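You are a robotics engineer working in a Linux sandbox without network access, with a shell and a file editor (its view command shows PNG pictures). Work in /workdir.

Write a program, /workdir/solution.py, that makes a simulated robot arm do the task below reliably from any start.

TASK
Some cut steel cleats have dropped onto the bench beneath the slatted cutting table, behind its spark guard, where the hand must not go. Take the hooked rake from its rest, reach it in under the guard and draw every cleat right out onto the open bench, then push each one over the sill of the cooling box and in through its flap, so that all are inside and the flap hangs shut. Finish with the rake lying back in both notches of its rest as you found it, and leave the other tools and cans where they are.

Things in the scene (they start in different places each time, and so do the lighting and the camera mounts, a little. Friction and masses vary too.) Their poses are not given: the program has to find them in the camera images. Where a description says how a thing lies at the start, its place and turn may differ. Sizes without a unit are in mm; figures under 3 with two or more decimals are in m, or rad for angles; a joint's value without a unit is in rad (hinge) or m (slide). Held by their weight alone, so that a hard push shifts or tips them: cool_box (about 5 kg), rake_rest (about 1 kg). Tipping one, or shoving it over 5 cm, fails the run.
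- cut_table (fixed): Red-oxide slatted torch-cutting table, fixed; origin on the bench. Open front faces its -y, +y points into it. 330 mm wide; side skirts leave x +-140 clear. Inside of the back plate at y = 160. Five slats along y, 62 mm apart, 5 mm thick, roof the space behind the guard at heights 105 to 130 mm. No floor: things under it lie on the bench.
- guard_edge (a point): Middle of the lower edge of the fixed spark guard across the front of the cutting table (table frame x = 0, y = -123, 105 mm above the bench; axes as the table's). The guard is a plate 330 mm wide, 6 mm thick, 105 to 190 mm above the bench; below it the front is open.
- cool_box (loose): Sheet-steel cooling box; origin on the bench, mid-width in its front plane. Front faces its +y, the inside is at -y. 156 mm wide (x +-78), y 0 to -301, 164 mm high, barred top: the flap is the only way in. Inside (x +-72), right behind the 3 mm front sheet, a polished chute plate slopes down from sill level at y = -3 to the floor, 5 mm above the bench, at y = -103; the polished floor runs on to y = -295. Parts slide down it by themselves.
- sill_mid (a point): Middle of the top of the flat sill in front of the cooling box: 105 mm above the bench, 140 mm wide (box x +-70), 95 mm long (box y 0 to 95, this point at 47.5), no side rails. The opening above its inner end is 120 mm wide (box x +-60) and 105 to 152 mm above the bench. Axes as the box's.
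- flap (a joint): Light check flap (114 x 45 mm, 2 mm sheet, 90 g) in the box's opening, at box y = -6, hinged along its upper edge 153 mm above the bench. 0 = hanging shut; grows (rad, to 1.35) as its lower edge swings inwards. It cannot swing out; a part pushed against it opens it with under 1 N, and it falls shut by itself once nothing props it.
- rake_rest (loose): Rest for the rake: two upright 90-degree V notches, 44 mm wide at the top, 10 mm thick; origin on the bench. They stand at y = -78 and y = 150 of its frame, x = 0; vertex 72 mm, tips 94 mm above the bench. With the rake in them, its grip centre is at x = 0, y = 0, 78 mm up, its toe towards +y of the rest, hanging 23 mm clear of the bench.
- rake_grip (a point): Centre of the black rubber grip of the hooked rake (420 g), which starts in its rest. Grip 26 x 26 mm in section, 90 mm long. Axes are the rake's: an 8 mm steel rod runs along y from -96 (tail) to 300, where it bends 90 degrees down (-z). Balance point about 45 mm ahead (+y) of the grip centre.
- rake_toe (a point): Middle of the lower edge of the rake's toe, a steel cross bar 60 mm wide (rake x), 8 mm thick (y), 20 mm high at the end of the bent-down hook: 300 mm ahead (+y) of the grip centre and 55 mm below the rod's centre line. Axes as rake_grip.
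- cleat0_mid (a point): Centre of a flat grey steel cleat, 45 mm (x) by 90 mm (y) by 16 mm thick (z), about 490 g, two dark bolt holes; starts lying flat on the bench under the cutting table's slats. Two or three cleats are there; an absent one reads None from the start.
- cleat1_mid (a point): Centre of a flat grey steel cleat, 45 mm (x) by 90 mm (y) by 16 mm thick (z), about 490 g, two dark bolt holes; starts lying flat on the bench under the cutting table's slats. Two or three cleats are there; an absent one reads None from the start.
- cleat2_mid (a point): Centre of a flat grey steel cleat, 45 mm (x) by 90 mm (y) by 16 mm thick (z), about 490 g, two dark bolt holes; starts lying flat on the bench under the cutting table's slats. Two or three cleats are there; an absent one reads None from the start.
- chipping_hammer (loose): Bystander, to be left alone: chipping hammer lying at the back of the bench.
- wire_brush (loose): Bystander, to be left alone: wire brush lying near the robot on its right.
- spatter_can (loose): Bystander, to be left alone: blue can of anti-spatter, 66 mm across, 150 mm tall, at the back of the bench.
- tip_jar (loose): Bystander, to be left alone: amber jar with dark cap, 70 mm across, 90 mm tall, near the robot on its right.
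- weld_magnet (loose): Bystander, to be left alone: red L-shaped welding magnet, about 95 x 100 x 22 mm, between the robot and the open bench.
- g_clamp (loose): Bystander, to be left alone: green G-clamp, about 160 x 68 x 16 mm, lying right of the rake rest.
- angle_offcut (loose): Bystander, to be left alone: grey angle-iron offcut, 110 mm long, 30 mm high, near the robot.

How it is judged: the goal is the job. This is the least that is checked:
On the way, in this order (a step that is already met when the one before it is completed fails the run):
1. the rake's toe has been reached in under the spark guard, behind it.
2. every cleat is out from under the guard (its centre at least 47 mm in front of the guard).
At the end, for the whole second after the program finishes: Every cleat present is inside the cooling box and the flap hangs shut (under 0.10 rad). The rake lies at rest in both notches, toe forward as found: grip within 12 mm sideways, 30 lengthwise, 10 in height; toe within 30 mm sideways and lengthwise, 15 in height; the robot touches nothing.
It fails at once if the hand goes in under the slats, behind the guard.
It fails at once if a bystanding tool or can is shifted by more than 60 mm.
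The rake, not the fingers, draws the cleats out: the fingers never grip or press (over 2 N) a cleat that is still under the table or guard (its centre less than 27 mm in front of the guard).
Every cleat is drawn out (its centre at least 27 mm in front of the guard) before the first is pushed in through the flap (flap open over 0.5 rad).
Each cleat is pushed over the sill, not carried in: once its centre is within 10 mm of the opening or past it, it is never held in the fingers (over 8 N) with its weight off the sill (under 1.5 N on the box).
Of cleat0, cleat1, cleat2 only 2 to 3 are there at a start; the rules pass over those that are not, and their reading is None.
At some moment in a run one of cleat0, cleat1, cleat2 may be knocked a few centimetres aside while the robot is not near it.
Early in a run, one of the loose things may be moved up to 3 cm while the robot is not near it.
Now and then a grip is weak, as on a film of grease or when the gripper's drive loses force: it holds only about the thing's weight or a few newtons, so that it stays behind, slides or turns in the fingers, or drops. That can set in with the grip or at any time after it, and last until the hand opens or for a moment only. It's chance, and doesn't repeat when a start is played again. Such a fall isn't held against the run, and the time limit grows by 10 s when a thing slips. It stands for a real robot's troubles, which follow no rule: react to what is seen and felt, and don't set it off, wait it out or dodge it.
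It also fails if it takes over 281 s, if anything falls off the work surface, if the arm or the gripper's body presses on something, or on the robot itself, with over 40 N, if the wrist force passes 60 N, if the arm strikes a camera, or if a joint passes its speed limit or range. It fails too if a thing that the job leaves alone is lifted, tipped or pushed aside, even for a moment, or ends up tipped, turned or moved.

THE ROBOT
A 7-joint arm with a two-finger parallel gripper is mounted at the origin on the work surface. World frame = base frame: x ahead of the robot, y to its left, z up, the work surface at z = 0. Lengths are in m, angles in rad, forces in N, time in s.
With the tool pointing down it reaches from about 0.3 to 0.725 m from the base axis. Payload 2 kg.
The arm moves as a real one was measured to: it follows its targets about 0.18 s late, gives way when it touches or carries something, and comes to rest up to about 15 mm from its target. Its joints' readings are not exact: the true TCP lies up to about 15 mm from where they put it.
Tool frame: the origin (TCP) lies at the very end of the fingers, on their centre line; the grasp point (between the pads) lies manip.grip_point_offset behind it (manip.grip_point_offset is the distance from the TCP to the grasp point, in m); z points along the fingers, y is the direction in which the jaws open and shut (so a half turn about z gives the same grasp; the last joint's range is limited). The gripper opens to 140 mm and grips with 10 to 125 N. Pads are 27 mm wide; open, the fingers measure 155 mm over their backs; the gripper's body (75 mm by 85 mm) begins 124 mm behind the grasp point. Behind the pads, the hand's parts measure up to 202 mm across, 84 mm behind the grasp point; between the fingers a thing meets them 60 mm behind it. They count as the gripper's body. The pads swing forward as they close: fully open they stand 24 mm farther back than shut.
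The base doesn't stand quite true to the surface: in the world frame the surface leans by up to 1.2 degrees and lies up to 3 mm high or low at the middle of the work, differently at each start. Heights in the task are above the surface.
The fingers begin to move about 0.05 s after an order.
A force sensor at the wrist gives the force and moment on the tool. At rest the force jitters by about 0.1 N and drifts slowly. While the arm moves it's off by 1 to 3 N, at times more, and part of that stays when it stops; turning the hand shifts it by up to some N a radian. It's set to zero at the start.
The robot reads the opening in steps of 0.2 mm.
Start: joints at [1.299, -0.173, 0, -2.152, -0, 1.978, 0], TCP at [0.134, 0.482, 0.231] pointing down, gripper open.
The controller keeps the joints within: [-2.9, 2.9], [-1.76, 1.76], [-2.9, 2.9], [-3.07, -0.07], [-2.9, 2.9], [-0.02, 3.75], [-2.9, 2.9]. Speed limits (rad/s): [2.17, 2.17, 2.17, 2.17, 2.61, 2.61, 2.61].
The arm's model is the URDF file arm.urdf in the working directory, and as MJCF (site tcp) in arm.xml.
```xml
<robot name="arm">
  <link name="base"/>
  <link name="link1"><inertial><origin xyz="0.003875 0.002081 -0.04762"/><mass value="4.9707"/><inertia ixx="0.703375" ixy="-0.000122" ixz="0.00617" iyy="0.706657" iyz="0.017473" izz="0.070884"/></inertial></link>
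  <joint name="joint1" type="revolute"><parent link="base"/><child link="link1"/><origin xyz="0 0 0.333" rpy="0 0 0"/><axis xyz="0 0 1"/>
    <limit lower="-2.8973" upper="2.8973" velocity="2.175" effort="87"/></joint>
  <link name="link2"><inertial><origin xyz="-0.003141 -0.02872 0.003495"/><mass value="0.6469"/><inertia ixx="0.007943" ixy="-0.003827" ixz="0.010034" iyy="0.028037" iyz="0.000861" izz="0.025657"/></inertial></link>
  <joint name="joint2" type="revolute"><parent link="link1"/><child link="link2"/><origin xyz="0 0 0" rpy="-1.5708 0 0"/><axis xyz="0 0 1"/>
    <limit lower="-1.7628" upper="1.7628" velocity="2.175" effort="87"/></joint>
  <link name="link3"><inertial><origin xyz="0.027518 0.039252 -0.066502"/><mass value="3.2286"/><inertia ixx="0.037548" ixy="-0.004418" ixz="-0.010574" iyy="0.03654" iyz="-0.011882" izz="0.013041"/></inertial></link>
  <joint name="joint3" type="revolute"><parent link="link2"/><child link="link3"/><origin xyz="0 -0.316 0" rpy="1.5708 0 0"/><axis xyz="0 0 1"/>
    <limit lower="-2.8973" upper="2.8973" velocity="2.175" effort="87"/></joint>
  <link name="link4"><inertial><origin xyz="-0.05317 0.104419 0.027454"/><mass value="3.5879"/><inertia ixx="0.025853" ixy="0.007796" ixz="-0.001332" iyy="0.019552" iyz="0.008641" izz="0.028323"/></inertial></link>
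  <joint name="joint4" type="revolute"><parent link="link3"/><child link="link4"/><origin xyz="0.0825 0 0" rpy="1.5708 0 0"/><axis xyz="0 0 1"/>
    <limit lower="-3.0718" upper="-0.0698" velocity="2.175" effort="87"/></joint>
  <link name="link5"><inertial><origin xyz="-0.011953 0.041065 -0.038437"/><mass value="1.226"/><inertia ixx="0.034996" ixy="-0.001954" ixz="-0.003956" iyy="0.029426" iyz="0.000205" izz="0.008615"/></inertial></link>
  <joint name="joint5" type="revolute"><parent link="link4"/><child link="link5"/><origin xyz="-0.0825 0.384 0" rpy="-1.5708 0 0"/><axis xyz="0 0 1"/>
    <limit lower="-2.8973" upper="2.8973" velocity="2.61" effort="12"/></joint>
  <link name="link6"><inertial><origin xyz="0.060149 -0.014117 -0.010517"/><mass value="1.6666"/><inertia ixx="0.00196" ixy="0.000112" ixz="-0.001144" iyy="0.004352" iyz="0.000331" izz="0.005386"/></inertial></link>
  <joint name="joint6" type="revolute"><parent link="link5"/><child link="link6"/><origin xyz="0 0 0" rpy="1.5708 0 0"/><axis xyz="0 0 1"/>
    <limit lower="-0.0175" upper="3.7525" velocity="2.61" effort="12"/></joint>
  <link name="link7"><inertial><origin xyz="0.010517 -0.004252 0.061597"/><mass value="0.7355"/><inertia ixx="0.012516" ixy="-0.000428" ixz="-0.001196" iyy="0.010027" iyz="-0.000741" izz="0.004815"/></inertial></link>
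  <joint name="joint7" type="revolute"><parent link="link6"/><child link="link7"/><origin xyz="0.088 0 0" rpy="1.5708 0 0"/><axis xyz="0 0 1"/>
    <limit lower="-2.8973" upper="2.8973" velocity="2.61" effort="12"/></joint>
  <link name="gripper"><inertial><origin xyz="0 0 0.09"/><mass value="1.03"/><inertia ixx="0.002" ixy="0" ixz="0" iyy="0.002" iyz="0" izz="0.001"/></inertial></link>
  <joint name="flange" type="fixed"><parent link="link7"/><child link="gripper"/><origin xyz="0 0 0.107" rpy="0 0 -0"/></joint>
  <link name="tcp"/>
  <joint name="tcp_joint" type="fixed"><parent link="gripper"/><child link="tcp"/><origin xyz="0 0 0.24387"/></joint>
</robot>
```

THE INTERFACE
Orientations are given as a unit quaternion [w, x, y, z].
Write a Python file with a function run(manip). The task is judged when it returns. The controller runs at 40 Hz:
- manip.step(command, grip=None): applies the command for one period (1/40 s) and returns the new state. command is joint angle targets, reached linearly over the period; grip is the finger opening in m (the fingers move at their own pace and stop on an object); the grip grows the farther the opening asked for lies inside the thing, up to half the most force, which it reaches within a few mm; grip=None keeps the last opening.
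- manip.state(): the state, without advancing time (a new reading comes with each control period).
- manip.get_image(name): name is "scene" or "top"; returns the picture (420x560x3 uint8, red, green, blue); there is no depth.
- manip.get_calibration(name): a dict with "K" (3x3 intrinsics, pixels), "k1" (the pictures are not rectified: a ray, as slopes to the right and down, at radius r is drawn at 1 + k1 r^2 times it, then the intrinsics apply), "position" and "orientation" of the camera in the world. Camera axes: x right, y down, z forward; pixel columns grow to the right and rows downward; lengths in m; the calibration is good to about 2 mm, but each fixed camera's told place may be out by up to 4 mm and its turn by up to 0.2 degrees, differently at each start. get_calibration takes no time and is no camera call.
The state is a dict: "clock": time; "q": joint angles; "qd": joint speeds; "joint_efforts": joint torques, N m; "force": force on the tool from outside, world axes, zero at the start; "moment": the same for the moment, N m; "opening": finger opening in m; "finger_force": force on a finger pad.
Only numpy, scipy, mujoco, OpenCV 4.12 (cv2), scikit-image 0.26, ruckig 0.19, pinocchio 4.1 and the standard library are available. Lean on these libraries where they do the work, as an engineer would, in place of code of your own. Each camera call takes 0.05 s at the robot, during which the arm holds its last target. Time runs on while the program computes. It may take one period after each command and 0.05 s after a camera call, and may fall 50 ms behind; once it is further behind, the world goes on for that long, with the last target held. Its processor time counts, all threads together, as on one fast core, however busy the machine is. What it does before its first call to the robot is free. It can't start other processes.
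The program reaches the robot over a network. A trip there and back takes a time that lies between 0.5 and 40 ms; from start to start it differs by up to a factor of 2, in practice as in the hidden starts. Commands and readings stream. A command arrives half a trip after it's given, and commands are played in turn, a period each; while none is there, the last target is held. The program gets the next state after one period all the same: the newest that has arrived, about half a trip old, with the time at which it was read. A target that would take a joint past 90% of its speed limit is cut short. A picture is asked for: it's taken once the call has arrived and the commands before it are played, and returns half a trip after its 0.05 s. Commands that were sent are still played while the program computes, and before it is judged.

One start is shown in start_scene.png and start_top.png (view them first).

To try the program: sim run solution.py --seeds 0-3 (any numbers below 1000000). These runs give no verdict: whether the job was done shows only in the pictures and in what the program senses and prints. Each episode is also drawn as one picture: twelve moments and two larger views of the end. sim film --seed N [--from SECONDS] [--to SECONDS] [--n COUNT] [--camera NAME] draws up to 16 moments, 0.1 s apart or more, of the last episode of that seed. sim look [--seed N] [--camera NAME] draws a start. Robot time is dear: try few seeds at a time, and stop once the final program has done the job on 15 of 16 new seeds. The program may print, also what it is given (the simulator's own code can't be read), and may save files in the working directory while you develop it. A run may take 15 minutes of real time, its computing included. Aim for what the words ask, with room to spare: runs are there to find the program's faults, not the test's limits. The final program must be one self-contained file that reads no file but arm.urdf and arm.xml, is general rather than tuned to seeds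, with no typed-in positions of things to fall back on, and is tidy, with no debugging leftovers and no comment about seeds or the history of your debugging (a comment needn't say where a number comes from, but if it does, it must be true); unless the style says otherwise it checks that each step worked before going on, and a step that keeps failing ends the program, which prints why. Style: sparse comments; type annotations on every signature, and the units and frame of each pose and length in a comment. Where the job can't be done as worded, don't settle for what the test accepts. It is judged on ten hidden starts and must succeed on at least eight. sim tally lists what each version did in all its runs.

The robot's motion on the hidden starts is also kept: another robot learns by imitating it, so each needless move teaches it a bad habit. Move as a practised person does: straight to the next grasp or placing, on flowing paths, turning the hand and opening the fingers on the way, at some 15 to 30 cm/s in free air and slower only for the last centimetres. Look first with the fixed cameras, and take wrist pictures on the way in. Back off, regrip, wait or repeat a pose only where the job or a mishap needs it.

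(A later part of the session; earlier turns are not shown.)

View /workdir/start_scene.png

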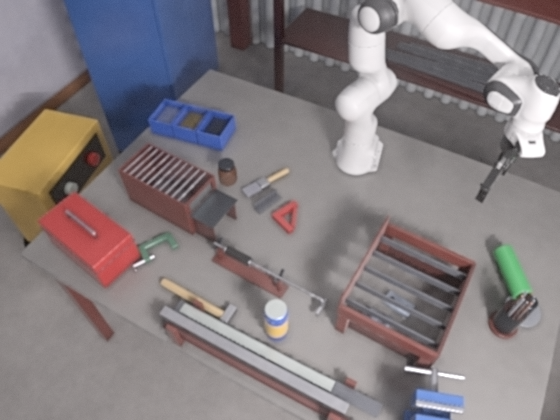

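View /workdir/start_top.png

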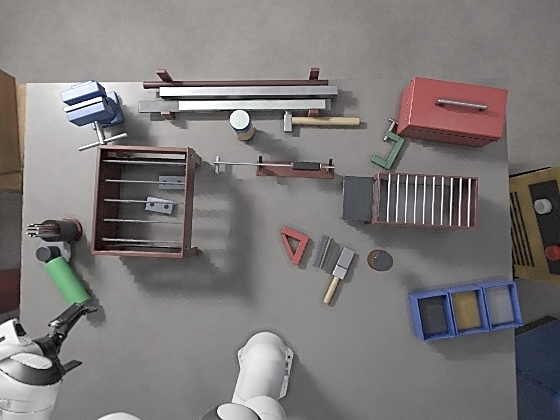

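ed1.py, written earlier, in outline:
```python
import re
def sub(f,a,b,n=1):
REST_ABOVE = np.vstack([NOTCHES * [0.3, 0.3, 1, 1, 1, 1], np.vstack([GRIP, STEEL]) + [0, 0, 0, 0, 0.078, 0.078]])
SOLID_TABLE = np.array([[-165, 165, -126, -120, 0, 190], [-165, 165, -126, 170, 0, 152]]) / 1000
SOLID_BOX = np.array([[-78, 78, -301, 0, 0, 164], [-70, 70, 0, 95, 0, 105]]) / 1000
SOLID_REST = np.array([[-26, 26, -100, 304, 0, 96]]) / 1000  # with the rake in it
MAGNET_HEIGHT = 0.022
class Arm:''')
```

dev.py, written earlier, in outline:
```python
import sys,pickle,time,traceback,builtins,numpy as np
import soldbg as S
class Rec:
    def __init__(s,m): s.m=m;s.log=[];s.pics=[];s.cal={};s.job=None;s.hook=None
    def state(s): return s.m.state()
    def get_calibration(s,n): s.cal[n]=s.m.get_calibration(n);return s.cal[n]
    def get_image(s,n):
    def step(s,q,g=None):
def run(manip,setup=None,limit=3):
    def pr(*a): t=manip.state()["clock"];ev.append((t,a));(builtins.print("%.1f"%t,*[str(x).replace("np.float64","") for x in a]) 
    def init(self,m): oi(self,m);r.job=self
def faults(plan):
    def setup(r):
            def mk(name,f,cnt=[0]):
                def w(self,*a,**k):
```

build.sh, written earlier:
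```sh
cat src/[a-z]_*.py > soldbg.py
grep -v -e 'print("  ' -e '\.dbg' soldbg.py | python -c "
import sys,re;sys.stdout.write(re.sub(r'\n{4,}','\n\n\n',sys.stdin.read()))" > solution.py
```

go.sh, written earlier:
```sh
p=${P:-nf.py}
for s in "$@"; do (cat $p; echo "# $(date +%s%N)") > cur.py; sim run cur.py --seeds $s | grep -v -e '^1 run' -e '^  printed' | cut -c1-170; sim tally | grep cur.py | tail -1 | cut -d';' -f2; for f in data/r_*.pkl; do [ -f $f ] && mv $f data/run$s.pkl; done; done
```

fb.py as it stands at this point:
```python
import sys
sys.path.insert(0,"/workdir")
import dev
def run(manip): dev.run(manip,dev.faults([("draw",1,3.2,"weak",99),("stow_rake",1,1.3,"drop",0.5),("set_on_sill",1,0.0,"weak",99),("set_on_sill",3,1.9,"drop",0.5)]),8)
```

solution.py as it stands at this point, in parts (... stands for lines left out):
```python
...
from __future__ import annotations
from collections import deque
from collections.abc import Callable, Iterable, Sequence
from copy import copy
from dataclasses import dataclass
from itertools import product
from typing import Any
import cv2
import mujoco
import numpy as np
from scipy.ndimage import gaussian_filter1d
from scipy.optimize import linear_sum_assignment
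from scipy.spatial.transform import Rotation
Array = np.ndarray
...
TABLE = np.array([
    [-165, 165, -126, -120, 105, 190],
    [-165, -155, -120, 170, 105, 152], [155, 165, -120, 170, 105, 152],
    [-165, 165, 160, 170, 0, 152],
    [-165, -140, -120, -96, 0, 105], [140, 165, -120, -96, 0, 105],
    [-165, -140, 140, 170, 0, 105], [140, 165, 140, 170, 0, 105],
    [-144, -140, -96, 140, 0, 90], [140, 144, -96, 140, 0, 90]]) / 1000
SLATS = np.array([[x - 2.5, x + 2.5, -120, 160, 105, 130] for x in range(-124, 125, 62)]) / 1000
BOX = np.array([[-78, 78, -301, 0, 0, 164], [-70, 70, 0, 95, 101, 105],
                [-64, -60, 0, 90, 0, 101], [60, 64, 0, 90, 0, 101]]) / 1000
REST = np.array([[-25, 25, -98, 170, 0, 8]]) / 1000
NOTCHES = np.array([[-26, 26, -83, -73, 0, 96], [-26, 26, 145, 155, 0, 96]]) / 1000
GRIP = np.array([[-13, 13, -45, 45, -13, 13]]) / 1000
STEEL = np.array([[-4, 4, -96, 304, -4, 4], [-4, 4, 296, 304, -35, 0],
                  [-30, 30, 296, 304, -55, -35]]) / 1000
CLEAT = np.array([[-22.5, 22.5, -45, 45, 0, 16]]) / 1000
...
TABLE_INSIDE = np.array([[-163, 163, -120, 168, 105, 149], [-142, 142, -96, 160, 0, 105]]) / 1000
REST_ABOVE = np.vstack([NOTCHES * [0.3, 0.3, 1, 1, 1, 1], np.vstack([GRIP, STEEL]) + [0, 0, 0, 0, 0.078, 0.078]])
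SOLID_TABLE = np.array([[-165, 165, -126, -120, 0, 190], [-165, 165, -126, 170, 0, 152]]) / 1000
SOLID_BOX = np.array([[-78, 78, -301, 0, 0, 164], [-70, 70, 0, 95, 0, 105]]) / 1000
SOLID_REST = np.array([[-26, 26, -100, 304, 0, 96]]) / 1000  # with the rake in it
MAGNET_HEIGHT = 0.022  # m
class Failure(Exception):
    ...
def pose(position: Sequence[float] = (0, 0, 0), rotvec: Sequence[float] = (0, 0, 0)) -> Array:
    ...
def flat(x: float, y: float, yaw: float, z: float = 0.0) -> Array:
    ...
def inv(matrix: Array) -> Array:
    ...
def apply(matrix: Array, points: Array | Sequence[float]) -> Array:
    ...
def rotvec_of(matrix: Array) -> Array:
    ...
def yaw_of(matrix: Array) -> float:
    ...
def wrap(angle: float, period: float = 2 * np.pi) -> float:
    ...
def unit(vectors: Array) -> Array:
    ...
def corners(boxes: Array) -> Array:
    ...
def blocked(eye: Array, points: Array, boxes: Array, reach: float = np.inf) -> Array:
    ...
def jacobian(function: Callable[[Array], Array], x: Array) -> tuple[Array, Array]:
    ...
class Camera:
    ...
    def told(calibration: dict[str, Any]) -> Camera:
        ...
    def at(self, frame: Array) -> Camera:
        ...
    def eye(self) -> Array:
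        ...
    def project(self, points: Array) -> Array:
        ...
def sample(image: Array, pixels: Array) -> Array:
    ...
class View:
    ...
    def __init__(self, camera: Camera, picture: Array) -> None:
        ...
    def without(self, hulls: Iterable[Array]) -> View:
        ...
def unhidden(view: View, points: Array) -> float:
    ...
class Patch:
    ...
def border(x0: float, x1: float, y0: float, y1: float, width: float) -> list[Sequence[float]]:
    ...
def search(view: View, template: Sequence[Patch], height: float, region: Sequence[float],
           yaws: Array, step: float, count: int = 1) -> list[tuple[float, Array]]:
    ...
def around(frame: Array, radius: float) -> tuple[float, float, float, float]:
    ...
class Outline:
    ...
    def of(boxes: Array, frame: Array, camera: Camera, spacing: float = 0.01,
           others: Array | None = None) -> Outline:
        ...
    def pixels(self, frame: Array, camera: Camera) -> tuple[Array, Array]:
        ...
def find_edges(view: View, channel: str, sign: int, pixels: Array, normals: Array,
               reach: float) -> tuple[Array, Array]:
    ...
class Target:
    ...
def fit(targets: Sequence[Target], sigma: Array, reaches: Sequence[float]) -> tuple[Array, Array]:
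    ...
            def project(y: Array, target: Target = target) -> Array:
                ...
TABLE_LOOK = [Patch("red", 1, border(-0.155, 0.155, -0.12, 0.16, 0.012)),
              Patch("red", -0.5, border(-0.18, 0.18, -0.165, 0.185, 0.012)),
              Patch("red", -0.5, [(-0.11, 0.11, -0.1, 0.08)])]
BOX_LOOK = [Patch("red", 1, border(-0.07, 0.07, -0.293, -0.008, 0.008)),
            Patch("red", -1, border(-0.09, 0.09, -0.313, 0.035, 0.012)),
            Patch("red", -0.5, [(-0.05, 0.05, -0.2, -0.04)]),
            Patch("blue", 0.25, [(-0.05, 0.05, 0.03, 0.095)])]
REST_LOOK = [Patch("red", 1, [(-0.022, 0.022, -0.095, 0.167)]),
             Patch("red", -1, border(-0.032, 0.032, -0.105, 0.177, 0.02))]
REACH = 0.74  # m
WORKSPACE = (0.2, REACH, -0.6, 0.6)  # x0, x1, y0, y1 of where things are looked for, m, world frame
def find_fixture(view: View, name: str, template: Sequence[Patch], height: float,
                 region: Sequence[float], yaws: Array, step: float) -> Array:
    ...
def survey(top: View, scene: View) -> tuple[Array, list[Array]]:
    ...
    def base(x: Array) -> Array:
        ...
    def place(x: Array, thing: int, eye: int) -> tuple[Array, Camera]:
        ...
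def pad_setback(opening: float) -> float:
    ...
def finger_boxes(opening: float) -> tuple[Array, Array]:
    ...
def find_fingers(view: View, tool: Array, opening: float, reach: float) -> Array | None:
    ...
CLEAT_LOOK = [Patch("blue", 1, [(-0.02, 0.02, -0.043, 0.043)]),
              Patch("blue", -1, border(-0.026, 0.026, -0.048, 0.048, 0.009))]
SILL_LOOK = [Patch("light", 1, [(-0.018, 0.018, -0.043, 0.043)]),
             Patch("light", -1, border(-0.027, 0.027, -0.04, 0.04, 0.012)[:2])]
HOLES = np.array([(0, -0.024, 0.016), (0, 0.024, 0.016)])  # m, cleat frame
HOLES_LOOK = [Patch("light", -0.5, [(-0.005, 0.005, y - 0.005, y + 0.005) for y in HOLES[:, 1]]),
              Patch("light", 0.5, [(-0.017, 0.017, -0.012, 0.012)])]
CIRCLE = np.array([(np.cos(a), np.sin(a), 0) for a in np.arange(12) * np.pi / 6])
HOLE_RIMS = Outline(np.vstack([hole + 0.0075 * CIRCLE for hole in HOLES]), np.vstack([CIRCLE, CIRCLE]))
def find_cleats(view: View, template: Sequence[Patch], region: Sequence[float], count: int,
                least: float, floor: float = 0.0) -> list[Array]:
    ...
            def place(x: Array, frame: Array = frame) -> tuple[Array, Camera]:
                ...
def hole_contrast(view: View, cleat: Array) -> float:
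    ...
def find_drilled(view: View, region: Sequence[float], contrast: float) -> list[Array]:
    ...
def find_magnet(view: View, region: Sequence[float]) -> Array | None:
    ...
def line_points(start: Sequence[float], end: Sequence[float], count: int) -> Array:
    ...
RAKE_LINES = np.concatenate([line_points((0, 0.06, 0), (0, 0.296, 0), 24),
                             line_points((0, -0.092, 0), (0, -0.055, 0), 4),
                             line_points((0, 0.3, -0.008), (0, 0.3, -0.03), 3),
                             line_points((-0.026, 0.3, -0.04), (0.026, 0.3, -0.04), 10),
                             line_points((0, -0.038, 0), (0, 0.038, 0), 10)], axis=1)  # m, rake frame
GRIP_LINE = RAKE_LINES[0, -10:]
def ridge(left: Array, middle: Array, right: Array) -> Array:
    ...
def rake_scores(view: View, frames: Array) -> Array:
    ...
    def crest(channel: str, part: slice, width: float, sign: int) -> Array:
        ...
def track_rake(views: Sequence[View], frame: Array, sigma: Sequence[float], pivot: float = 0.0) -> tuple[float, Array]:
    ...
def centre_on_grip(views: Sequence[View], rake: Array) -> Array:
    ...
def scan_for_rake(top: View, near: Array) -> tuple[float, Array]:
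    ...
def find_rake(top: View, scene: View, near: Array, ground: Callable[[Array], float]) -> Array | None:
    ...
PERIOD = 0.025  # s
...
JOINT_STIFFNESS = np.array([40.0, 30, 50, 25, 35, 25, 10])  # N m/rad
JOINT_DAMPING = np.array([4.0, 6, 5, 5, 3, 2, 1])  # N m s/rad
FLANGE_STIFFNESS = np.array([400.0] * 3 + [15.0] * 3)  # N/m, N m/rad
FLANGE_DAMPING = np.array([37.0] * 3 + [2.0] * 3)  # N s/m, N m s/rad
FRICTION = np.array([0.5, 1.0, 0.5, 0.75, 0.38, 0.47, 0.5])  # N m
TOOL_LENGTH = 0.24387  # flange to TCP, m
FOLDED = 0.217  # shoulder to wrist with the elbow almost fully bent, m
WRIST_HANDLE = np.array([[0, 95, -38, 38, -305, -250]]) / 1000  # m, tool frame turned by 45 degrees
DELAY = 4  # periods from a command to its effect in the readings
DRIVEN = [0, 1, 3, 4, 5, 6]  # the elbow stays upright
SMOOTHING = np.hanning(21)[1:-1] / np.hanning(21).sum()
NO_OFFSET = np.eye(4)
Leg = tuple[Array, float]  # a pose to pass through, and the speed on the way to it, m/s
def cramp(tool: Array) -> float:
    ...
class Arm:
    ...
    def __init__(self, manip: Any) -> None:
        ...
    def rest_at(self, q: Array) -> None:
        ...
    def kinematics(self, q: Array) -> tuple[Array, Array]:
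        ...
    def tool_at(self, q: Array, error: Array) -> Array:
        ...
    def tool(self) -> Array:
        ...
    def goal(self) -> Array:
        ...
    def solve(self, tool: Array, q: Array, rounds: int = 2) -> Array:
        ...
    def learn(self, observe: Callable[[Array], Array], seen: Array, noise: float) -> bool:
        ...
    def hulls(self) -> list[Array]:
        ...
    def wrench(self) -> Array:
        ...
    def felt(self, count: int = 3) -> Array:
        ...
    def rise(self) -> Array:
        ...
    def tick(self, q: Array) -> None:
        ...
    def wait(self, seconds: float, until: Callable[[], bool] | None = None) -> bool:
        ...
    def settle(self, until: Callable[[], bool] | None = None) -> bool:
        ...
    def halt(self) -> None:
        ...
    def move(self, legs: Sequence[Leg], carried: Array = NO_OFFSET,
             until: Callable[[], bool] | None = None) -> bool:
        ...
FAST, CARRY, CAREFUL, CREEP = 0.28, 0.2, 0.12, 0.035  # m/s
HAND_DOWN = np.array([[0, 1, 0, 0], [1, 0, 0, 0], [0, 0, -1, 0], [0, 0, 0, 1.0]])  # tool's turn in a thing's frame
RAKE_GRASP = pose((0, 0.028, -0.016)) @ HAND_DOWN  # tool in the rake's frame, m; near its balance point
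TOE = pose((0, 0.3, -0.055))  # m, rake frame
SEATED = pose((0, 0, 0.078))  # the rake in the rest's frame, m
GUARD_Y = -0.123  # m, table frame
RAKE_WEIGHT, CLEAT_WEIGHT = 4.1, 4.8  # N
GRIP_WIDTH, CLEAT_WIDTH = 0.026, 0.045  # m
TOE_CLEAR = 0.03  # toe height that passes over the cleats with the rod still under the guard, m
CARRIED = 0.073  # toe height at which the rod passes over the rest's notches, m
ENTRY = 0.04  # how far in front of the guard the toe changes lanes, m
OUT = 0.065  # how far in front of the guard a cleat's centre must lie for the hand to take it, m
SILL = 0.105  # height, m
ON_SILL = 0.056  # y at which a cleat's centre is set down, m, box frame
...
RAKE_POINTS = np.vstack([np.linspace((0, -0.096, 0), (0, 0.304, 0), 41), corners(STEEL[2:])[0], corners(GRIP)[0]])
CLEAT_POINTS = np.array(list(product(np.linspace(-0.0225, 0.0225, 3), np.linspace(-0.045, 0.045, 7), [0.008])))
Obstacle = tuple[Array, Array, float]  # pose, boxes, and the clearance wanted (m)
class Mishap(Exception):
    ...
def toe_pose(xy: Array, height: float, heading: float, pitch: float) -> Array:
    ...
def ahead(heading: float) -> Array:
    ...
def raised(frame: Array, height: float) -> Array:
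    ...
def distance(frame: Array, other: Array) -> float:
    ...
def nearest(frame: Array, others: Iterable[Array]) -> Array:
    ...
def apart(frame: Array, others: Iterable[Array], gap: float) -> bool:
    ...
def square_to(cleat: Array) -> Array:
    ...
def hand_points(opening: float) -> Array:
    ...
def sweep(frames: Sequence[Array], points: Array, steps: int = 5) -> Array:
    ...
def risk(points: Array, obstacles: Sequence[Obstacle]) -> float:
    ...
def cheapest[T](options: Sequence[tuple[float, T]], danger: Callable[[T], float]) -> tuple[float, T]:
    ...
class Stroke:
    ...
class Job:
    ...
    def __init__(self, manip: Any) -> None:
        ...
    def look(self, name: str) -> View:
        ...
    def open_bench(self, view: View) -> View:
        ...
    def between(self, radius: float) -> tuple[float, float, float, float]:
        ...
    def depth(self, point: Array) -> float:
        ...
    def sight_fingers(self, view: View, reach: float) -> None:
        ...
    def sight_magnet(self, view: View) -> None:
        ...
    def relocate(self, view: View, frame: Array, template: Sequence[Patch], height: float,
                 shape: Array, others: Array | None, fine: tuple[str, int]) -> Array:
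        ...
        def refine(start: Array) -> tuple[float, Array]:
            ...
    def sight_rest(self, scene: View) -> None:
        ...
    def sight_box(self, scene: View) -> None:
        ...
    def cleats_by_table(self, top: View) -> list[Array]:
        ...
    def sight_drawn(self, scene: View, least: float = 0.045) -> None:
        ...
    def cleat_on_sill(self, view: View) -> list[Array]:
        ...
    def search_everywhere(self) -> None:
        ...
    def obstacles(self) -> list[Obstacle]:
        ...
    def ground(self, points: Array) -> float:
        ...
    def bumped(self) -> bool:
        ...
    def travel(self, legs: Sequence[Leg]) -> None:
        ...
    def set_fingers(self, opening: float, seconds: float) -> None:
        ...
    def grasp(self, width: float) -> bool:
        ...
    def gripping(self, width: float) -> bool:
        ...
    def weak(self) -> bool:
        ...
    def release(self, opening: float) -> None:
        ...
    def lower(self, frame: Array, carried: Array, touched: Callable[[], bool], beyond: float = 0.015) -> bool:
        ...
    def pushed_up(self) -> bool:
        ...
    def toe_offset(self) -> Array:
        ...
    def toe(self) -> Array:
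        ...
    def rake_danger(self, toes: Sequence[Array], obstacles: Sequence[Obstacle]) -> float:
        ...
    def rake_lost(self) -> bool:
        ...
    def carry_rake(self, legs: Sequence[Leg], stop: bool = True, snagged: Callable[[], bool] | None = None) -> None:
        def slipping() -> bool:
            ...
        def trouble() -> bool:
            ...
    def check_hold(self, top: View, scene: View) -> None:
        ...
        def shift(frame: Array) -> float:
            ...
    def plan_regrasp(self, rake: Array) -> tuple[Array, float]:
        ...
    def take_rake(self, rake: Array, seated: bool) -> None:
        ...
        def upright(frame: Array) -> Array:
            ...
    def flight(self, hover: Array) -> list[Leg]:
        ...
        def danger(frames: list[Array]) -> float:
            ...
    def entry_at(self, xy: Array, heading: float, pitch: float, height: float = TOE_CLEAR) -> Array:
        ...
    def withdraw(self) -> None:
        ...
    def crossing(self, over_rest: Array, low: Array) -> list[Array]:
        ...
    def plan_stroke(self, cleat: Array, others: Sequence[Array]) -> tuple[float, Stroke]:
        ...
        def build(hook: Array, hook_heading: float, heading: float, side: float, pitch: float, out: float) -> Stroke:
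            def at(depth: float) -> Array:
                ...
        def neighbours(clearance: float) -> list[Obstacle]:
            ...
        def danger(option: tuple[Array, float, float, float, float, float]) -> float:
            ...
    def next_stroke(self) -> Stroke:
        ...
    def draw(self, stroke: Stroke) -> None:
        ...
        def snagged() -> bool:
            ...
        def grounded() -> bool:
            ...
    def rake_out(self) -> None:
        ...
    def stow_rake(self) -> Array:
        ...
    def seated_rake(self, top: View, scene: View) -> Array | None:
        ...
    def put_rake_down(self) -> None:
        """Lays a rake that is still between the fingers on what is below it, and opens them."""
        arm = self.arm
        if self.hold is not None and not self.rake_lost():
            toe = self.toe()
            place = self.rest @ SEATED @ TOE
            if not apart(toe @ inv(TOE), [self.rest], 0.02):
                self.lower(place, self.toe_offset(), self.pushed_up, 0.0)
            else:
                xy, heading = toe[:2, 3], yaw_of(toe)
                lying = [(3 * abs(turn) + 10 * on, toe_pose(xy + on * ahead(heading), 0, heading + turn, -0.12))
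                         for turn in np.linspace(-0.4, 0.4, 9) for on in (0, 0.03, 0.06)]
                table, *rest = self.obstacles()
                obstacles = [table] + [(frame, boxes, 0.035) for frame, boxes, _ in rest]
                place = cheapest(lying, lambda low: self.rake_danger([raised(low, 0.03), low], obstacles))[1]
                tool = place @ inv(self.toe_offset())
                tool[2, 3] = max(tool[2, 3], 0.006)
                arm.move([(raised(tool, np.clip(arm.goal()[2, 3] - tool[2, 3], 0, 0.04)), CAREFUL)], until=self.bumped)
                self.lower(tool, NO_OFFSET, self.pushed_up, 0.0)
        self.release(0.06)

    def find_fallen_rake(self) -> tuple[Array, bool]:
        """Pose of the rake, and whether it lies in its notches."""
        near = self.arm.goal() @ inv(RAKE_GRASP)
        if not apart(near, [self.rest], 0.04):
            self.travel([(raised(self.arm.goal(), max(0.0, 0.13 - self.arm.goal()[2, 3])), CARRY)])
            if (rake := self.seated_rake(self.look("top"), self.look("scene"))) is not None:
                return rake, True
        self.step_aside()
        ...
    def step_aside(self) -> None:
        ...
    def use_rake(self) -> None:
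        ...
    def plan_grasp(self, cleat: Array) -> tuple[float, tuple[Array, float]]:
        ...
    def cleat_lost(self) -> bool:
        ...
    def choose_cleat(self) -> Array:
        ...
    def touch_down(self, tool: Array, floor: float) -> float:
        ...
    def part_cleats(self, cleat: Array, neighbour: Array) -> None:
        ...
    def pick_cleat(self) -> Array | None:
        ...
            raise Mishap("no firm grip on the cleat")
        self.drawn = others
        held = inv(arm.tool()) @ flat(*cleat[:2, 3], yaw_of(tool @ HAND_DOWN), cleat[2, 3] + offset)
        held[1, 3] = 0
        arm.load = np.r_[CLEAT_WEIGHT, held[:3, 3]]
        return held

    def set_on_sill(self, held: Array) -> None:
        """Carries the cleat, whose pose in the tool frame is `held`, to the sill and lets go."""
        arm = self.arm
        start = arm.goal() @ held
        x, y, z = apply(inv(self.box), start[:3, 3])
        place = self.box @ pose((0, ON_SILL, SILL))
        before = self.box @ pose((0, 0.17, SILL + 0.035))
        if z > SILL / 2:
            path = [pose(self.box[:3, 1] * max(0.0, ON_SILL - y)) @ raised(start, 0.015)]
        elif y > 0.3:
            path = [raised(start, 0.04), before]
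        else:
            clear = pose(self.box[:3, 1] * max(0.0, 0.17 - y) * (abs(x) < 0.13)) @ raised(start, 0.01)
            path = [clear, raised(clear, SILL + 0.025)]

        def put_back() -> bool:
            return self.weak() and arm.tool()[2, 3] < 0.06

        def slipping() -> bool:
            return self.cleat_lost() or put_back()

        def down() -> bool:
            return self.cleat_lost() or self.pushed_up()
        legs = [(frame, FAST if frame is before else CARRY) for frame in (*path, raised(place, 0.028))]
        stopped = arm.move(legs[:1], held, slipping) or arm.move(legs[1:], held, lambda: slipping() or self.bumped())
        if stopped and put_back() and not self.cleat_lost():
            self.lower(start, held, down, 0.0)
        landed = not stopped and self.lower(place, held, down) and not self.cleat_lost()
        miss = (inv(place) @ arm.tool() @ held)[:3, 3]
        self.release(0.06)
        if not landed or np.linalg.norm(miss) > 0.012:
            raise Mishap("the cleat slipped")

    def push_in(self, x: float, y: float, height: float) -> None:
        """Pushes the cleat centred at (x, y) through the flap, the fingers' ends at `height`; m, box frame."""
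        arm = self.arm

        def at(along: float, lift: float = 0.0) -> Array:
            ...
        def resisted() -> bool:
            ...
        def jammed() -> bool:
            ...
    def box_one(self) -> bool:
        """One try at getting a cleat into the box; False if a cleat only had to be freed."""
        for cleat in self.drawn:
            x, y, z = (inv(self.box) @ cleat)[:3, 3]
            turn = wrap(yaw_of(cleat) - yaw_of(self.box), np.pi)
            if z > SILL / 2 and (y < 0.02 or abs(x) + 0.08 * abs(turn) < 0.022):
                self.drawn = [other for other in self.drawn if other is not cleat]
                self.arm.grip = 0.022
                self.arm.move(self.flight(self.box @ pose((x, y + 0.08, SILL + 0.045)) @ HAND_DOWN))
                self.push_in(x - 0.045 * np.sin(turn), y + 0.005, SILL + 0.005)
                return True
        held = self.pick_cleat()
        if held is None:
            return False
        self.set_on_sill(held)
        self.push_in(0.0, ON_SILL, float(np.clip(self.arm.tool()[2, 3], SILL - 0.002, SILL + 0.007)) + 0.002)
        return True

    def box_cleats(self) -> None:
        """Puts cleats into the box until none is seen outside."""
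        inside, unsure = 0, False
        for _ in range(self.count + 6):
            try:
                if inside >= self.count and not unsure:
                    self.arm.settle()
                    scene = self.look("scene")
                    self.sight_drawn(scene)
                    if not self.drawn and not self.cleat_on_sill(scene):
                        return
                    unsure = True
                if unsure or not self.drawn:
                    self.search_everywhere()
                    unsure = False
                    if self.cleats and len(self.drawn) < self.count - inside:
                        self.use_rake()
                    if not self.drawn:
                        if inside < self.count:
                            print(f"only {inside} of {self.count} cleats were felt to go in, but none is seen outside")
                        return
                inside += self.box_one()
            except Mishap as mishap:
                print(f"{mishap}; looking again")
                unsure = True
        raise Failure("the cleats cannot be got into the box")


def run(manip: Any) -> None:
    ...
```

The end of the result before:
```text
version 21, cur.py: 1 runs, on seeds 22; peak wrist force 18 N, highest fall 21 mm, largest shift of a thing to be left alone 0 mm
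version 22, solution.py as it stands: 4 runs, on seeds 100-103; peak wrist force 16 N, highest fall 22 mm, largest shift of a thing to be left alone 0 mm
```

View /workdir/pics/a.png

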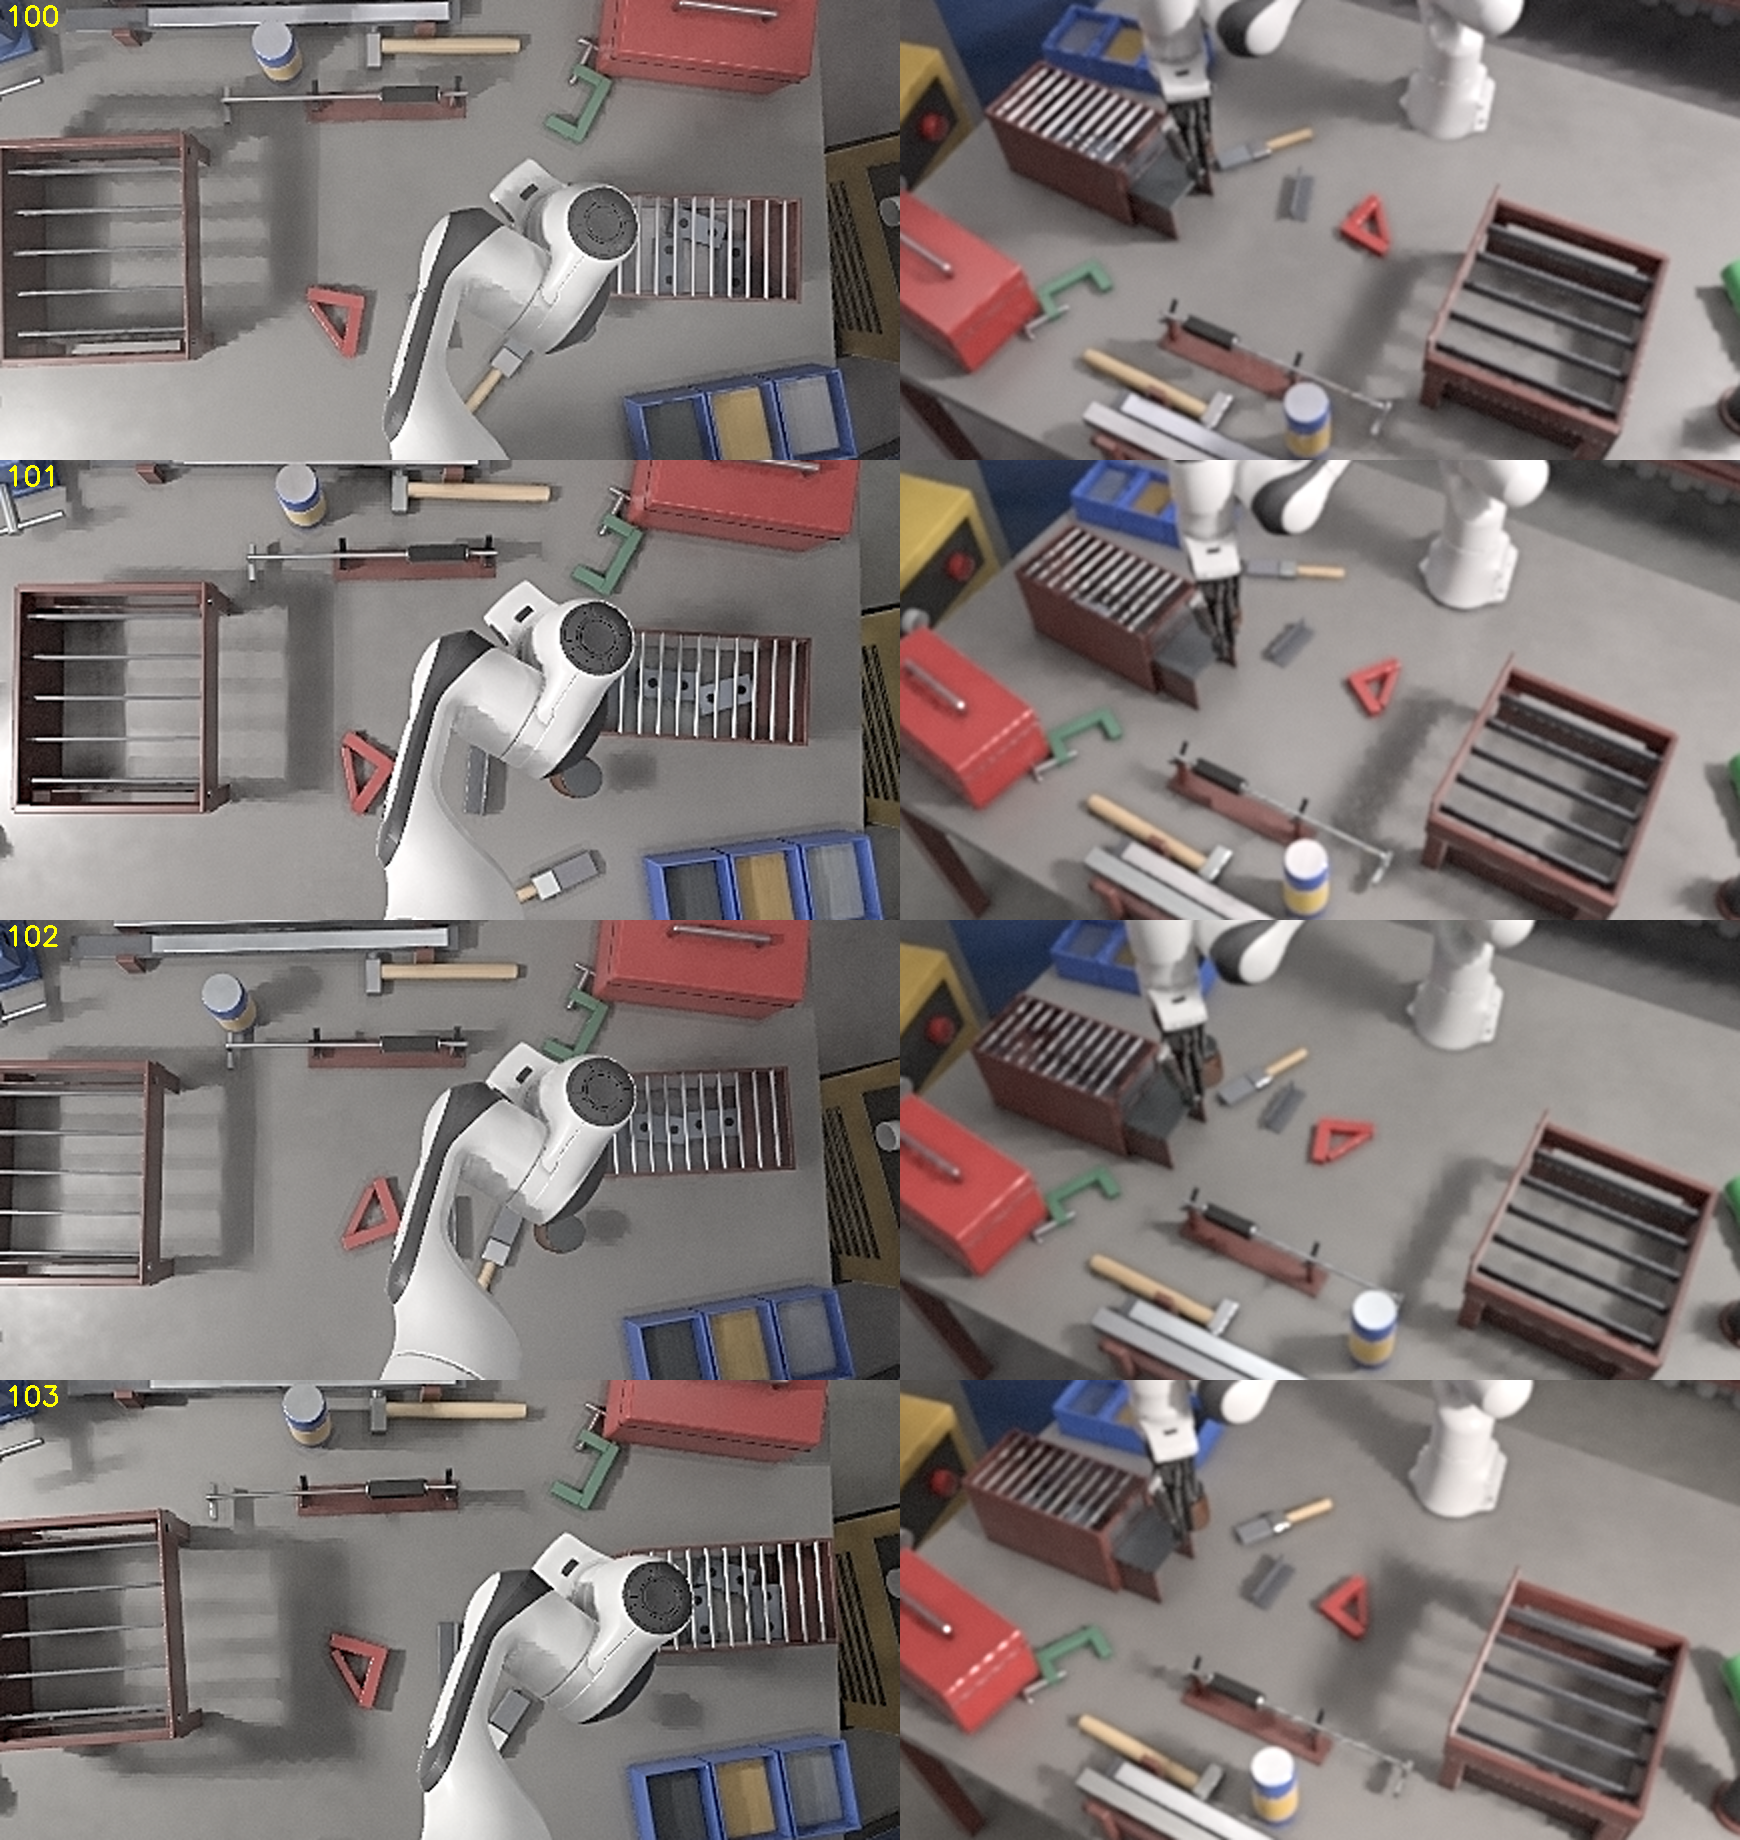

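```bash
cd /workdir && sim film --seed 101 --from 25 --to 42 --n 16 --camera scene; sim film --seed 103 --from 32 --to 72 --n 16 --camera scene; sh go.sh 103 | grep -v -e stroke -e 'toe touch' -e grasp -e hold
```

```text
picture: /workdir/pics/part_2_101.png
picture: /workdir/pics/part_3_103.png
seed 103: ran (61.37 s, 1.57 s of it while the program computed)
  peaks (forces smoothed over 0.04 s; joint_speed as a share of its limit): {'wrist_N': 15.03, 'joint_speed': 0.48}
    27.4   stow [-0.1 -0.7 -0.3]
    28.8   seated [0.639 0.672] [-0.4 -1.9 -0.2]
    30.6   pick 0.0 [ 0.3 -0.1] 0.07
    32.0   touch -1.5
    35.8   sill [ 0.5 -1.8 -0.5]
    38.5   drag 28 True
    41.0   pick 0.0 [ 0.  -0.4] 0.07
    46.0   sill [ 0.3 -1.6  0.2]
    48.7   drag 27 True
    51.2   pick 0.0 [-0.1  0.3] 0.07
    56.1   sill [-0.1 -1.3  0.6]
    58.8   drag 29 True
    59.8 finished
seed 103 drawn, picture: /workdir/pics/film_47_103.png
 peak wrist force 15 N, highest fall 23 mm, largest shift of a thing to be left alone 0 mm
```

View /workdir/pics/part_3_103.png

```bash
cd /workdir && python plot.py 103 38 59 a
```

View /workdir/pics/a.png

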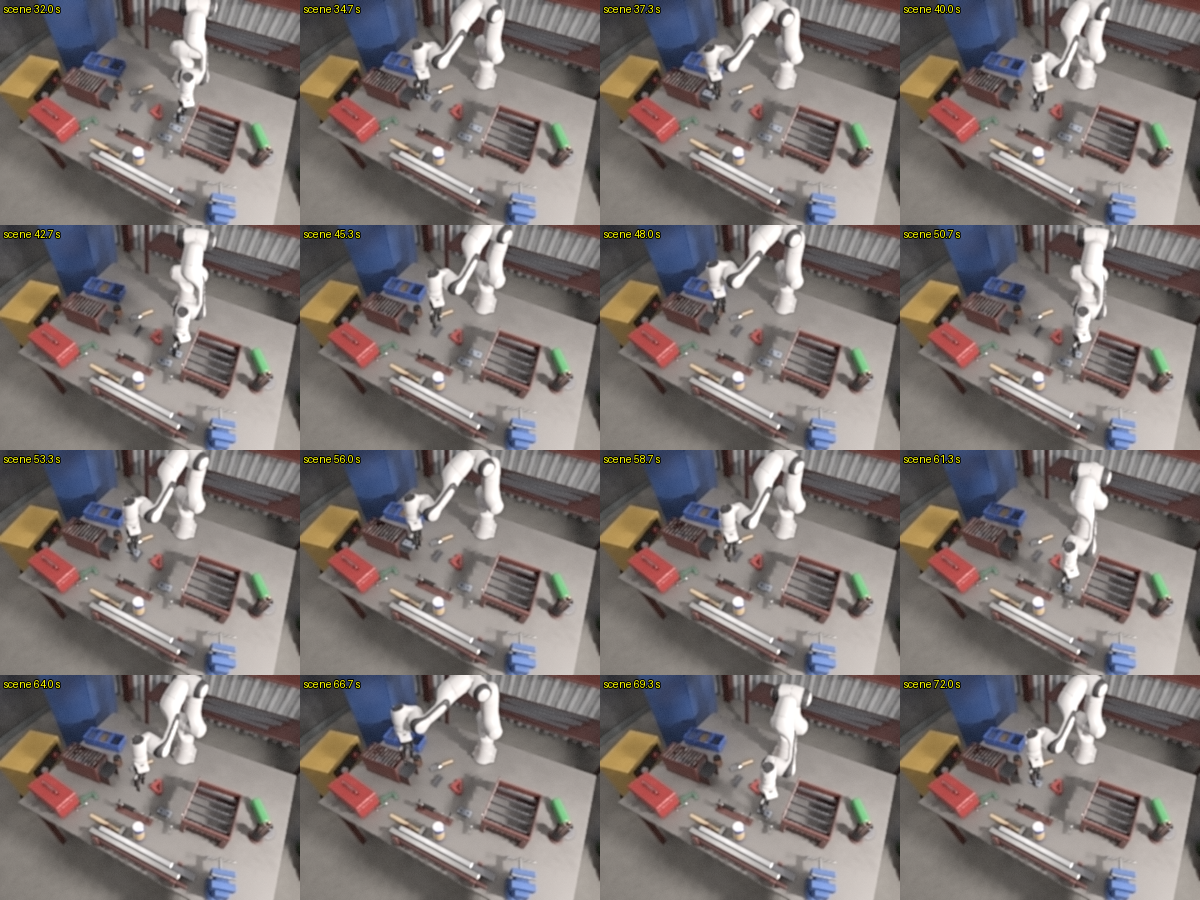

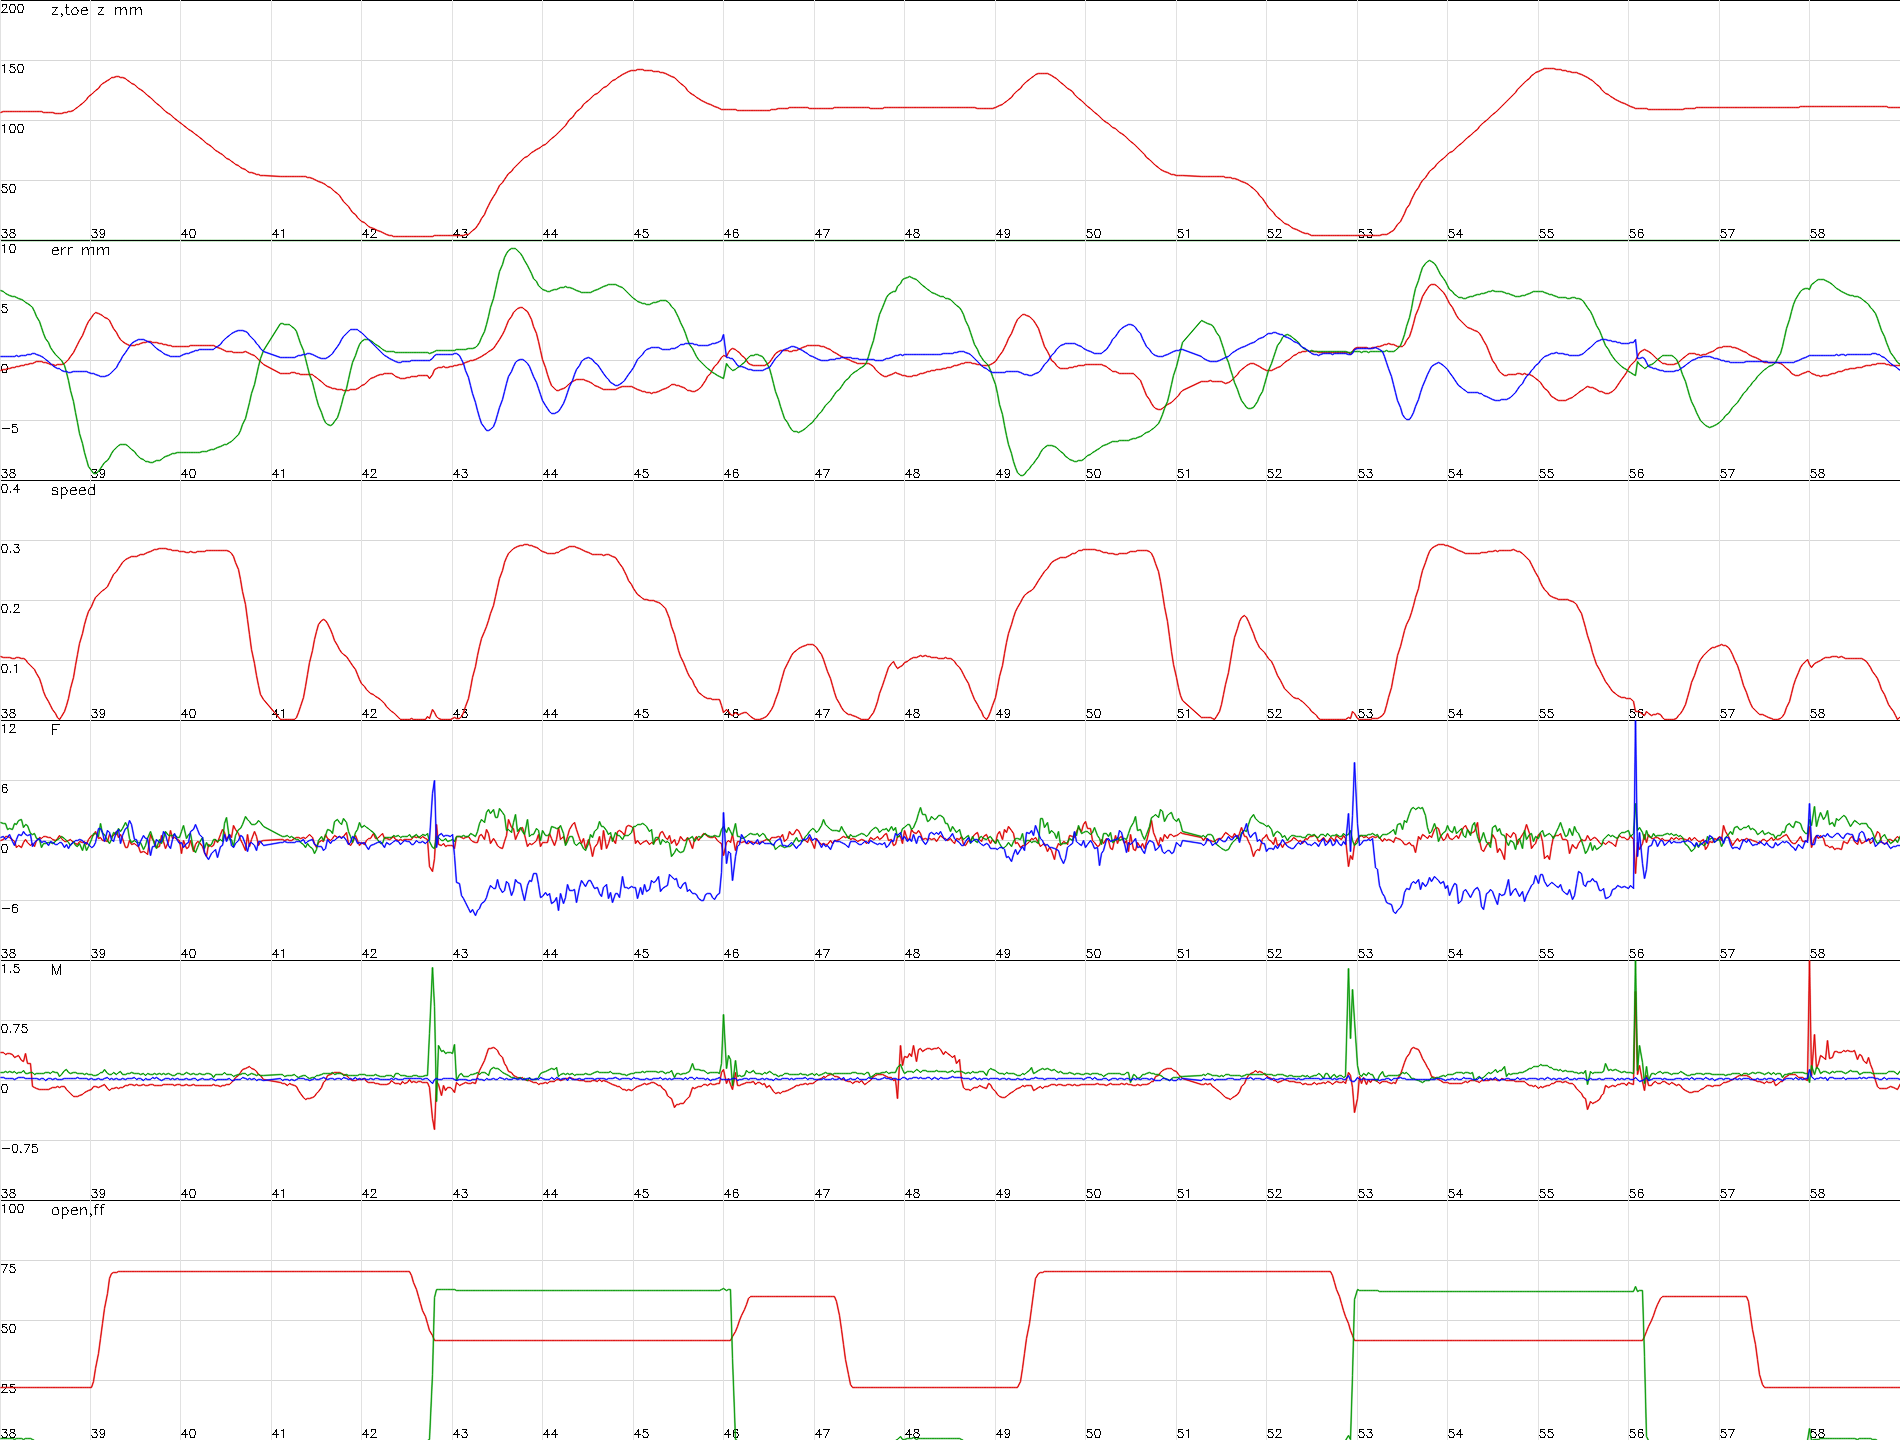

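```bash
cd /workdir && cat > ed15.py <<'E'
from ed1 import *
sub(D,'''    def set_on_sill(self, held: Array) -> None:
        """Carries the cleat, whose pose in the tool frame is `held`, to the sill and lets go."""''','''    def set_on_sill(self, held: Array) -> bool:
        """Carries the cleat (`held`: its pose, m, tool frame) to the sill and lets go; False if it stayed behind."""''')
sub(D,'''        self.release(0.06)
        if not landed or np.linalg.norm(miss) > 0.012:
            raise Mishap("the cleat slipped")
''','''        self.release(0.06)
        if stopped and z < SILL / 2 and distance(arm.goal() @ held, start) < 0.025:
            print("the cleat stayed behind; gripping it anew")
            self.drawn.append(flat(*start[:2, 3], yaw_of(start)))
            arm.move([(raised(arm.goal(), max(0.0, 0.035 - arm.goal()[2, 3])), CARRY)])
            return False
        if not landed or np.linalg.norm(miss) > 0.012:
            raise Mishap("the cleat slipped")
        return True
''')
sub(D,'''        if held is None:
            return False
        self.set_on_sill(held)
''','''        if held is None or not self.set_on_sill(held):
            return False
''')
sub(D,"False if a cleat only had to be freed.","False if it is still on the bench.")
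sub(D,"range(self.count + 6)","range(self.count + 8)")
E
python ed15.py; sh build.sh; python -m pyflakes solution.py; awk 'length>120{print NR": "$0}' solution.py
printf 'import sys\nsys.path.insert(0,"/workdir")\nimport dev\ndef run(manip): dev.run(manip,dev.faults(%s),8)\n' '[("set_on_sill",1,0.2,"weak",99),("set_on_sill",3,0.3,"drop",0.5),("set_on_sill",4,0.9,"drop",0.5)]' > fb.py
P=fb.py sh go.sh 30 | grep -v -e stroke -e 'toe touch' -e grasp -e hold
```

```text
seed 30: ran (58.99 s, 1.71 s of it while the program computed)
  peaks (forces smoothed over 0.04 s; joint_speed as a share of its limit): {'wrist_N': 14.1, 'joint_speed': 0.48}
    21.9   stow [ 0.9 -0.6  1.1]
    23.3   seated [0.731 0.802] [ 1.9 -0.7  1.1]
    25.1   pick 0.0 [ 0.7 -0.3] 0.07
    26.4   touch -0.1
    27.2 INJECT weak
    27.6   sill [-175.5  398.   -79.1]
    27.8 the cleat stayed behind; gripping it anew
    28.7   pick 0.0 [7.8 0.4] 0.07
    33.5   sill [ 1.8 -1.6 -2.5]
    36.2   drag 32 True
    38.4   pick 0.0 [ 0.6 -0.3] 0.07
    40.6 INJECT drop
    40.8   sill [-87.3 405.2 -72.1]
    41.1 the cleat stayed behind; gripping it anew
    41.9   pick 0.0 [ 6.7 -1. ] 0.07
    44.7 INJECT drop
    45.4   sill [-11.1 153.3  26.2]
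    45.6 the cleat slipped; looking again
    47.6   everywhere [(1.24, 0.62), (0.81, -1.0), (0.58, 0.0)]
    49.5   pick 0.0 [2.2 2.7] 0.07
    53.7   sill [ 1.1 -1.8 -1.4]
    56.4   drag 29 True
    57.5 finished
seed 30 drawn, picture: /workdir/pics/film_48_30.png
 peak wrist force 14 N, highest fall 45 mm, largest shift of a thing to be left alone 0 mm
```

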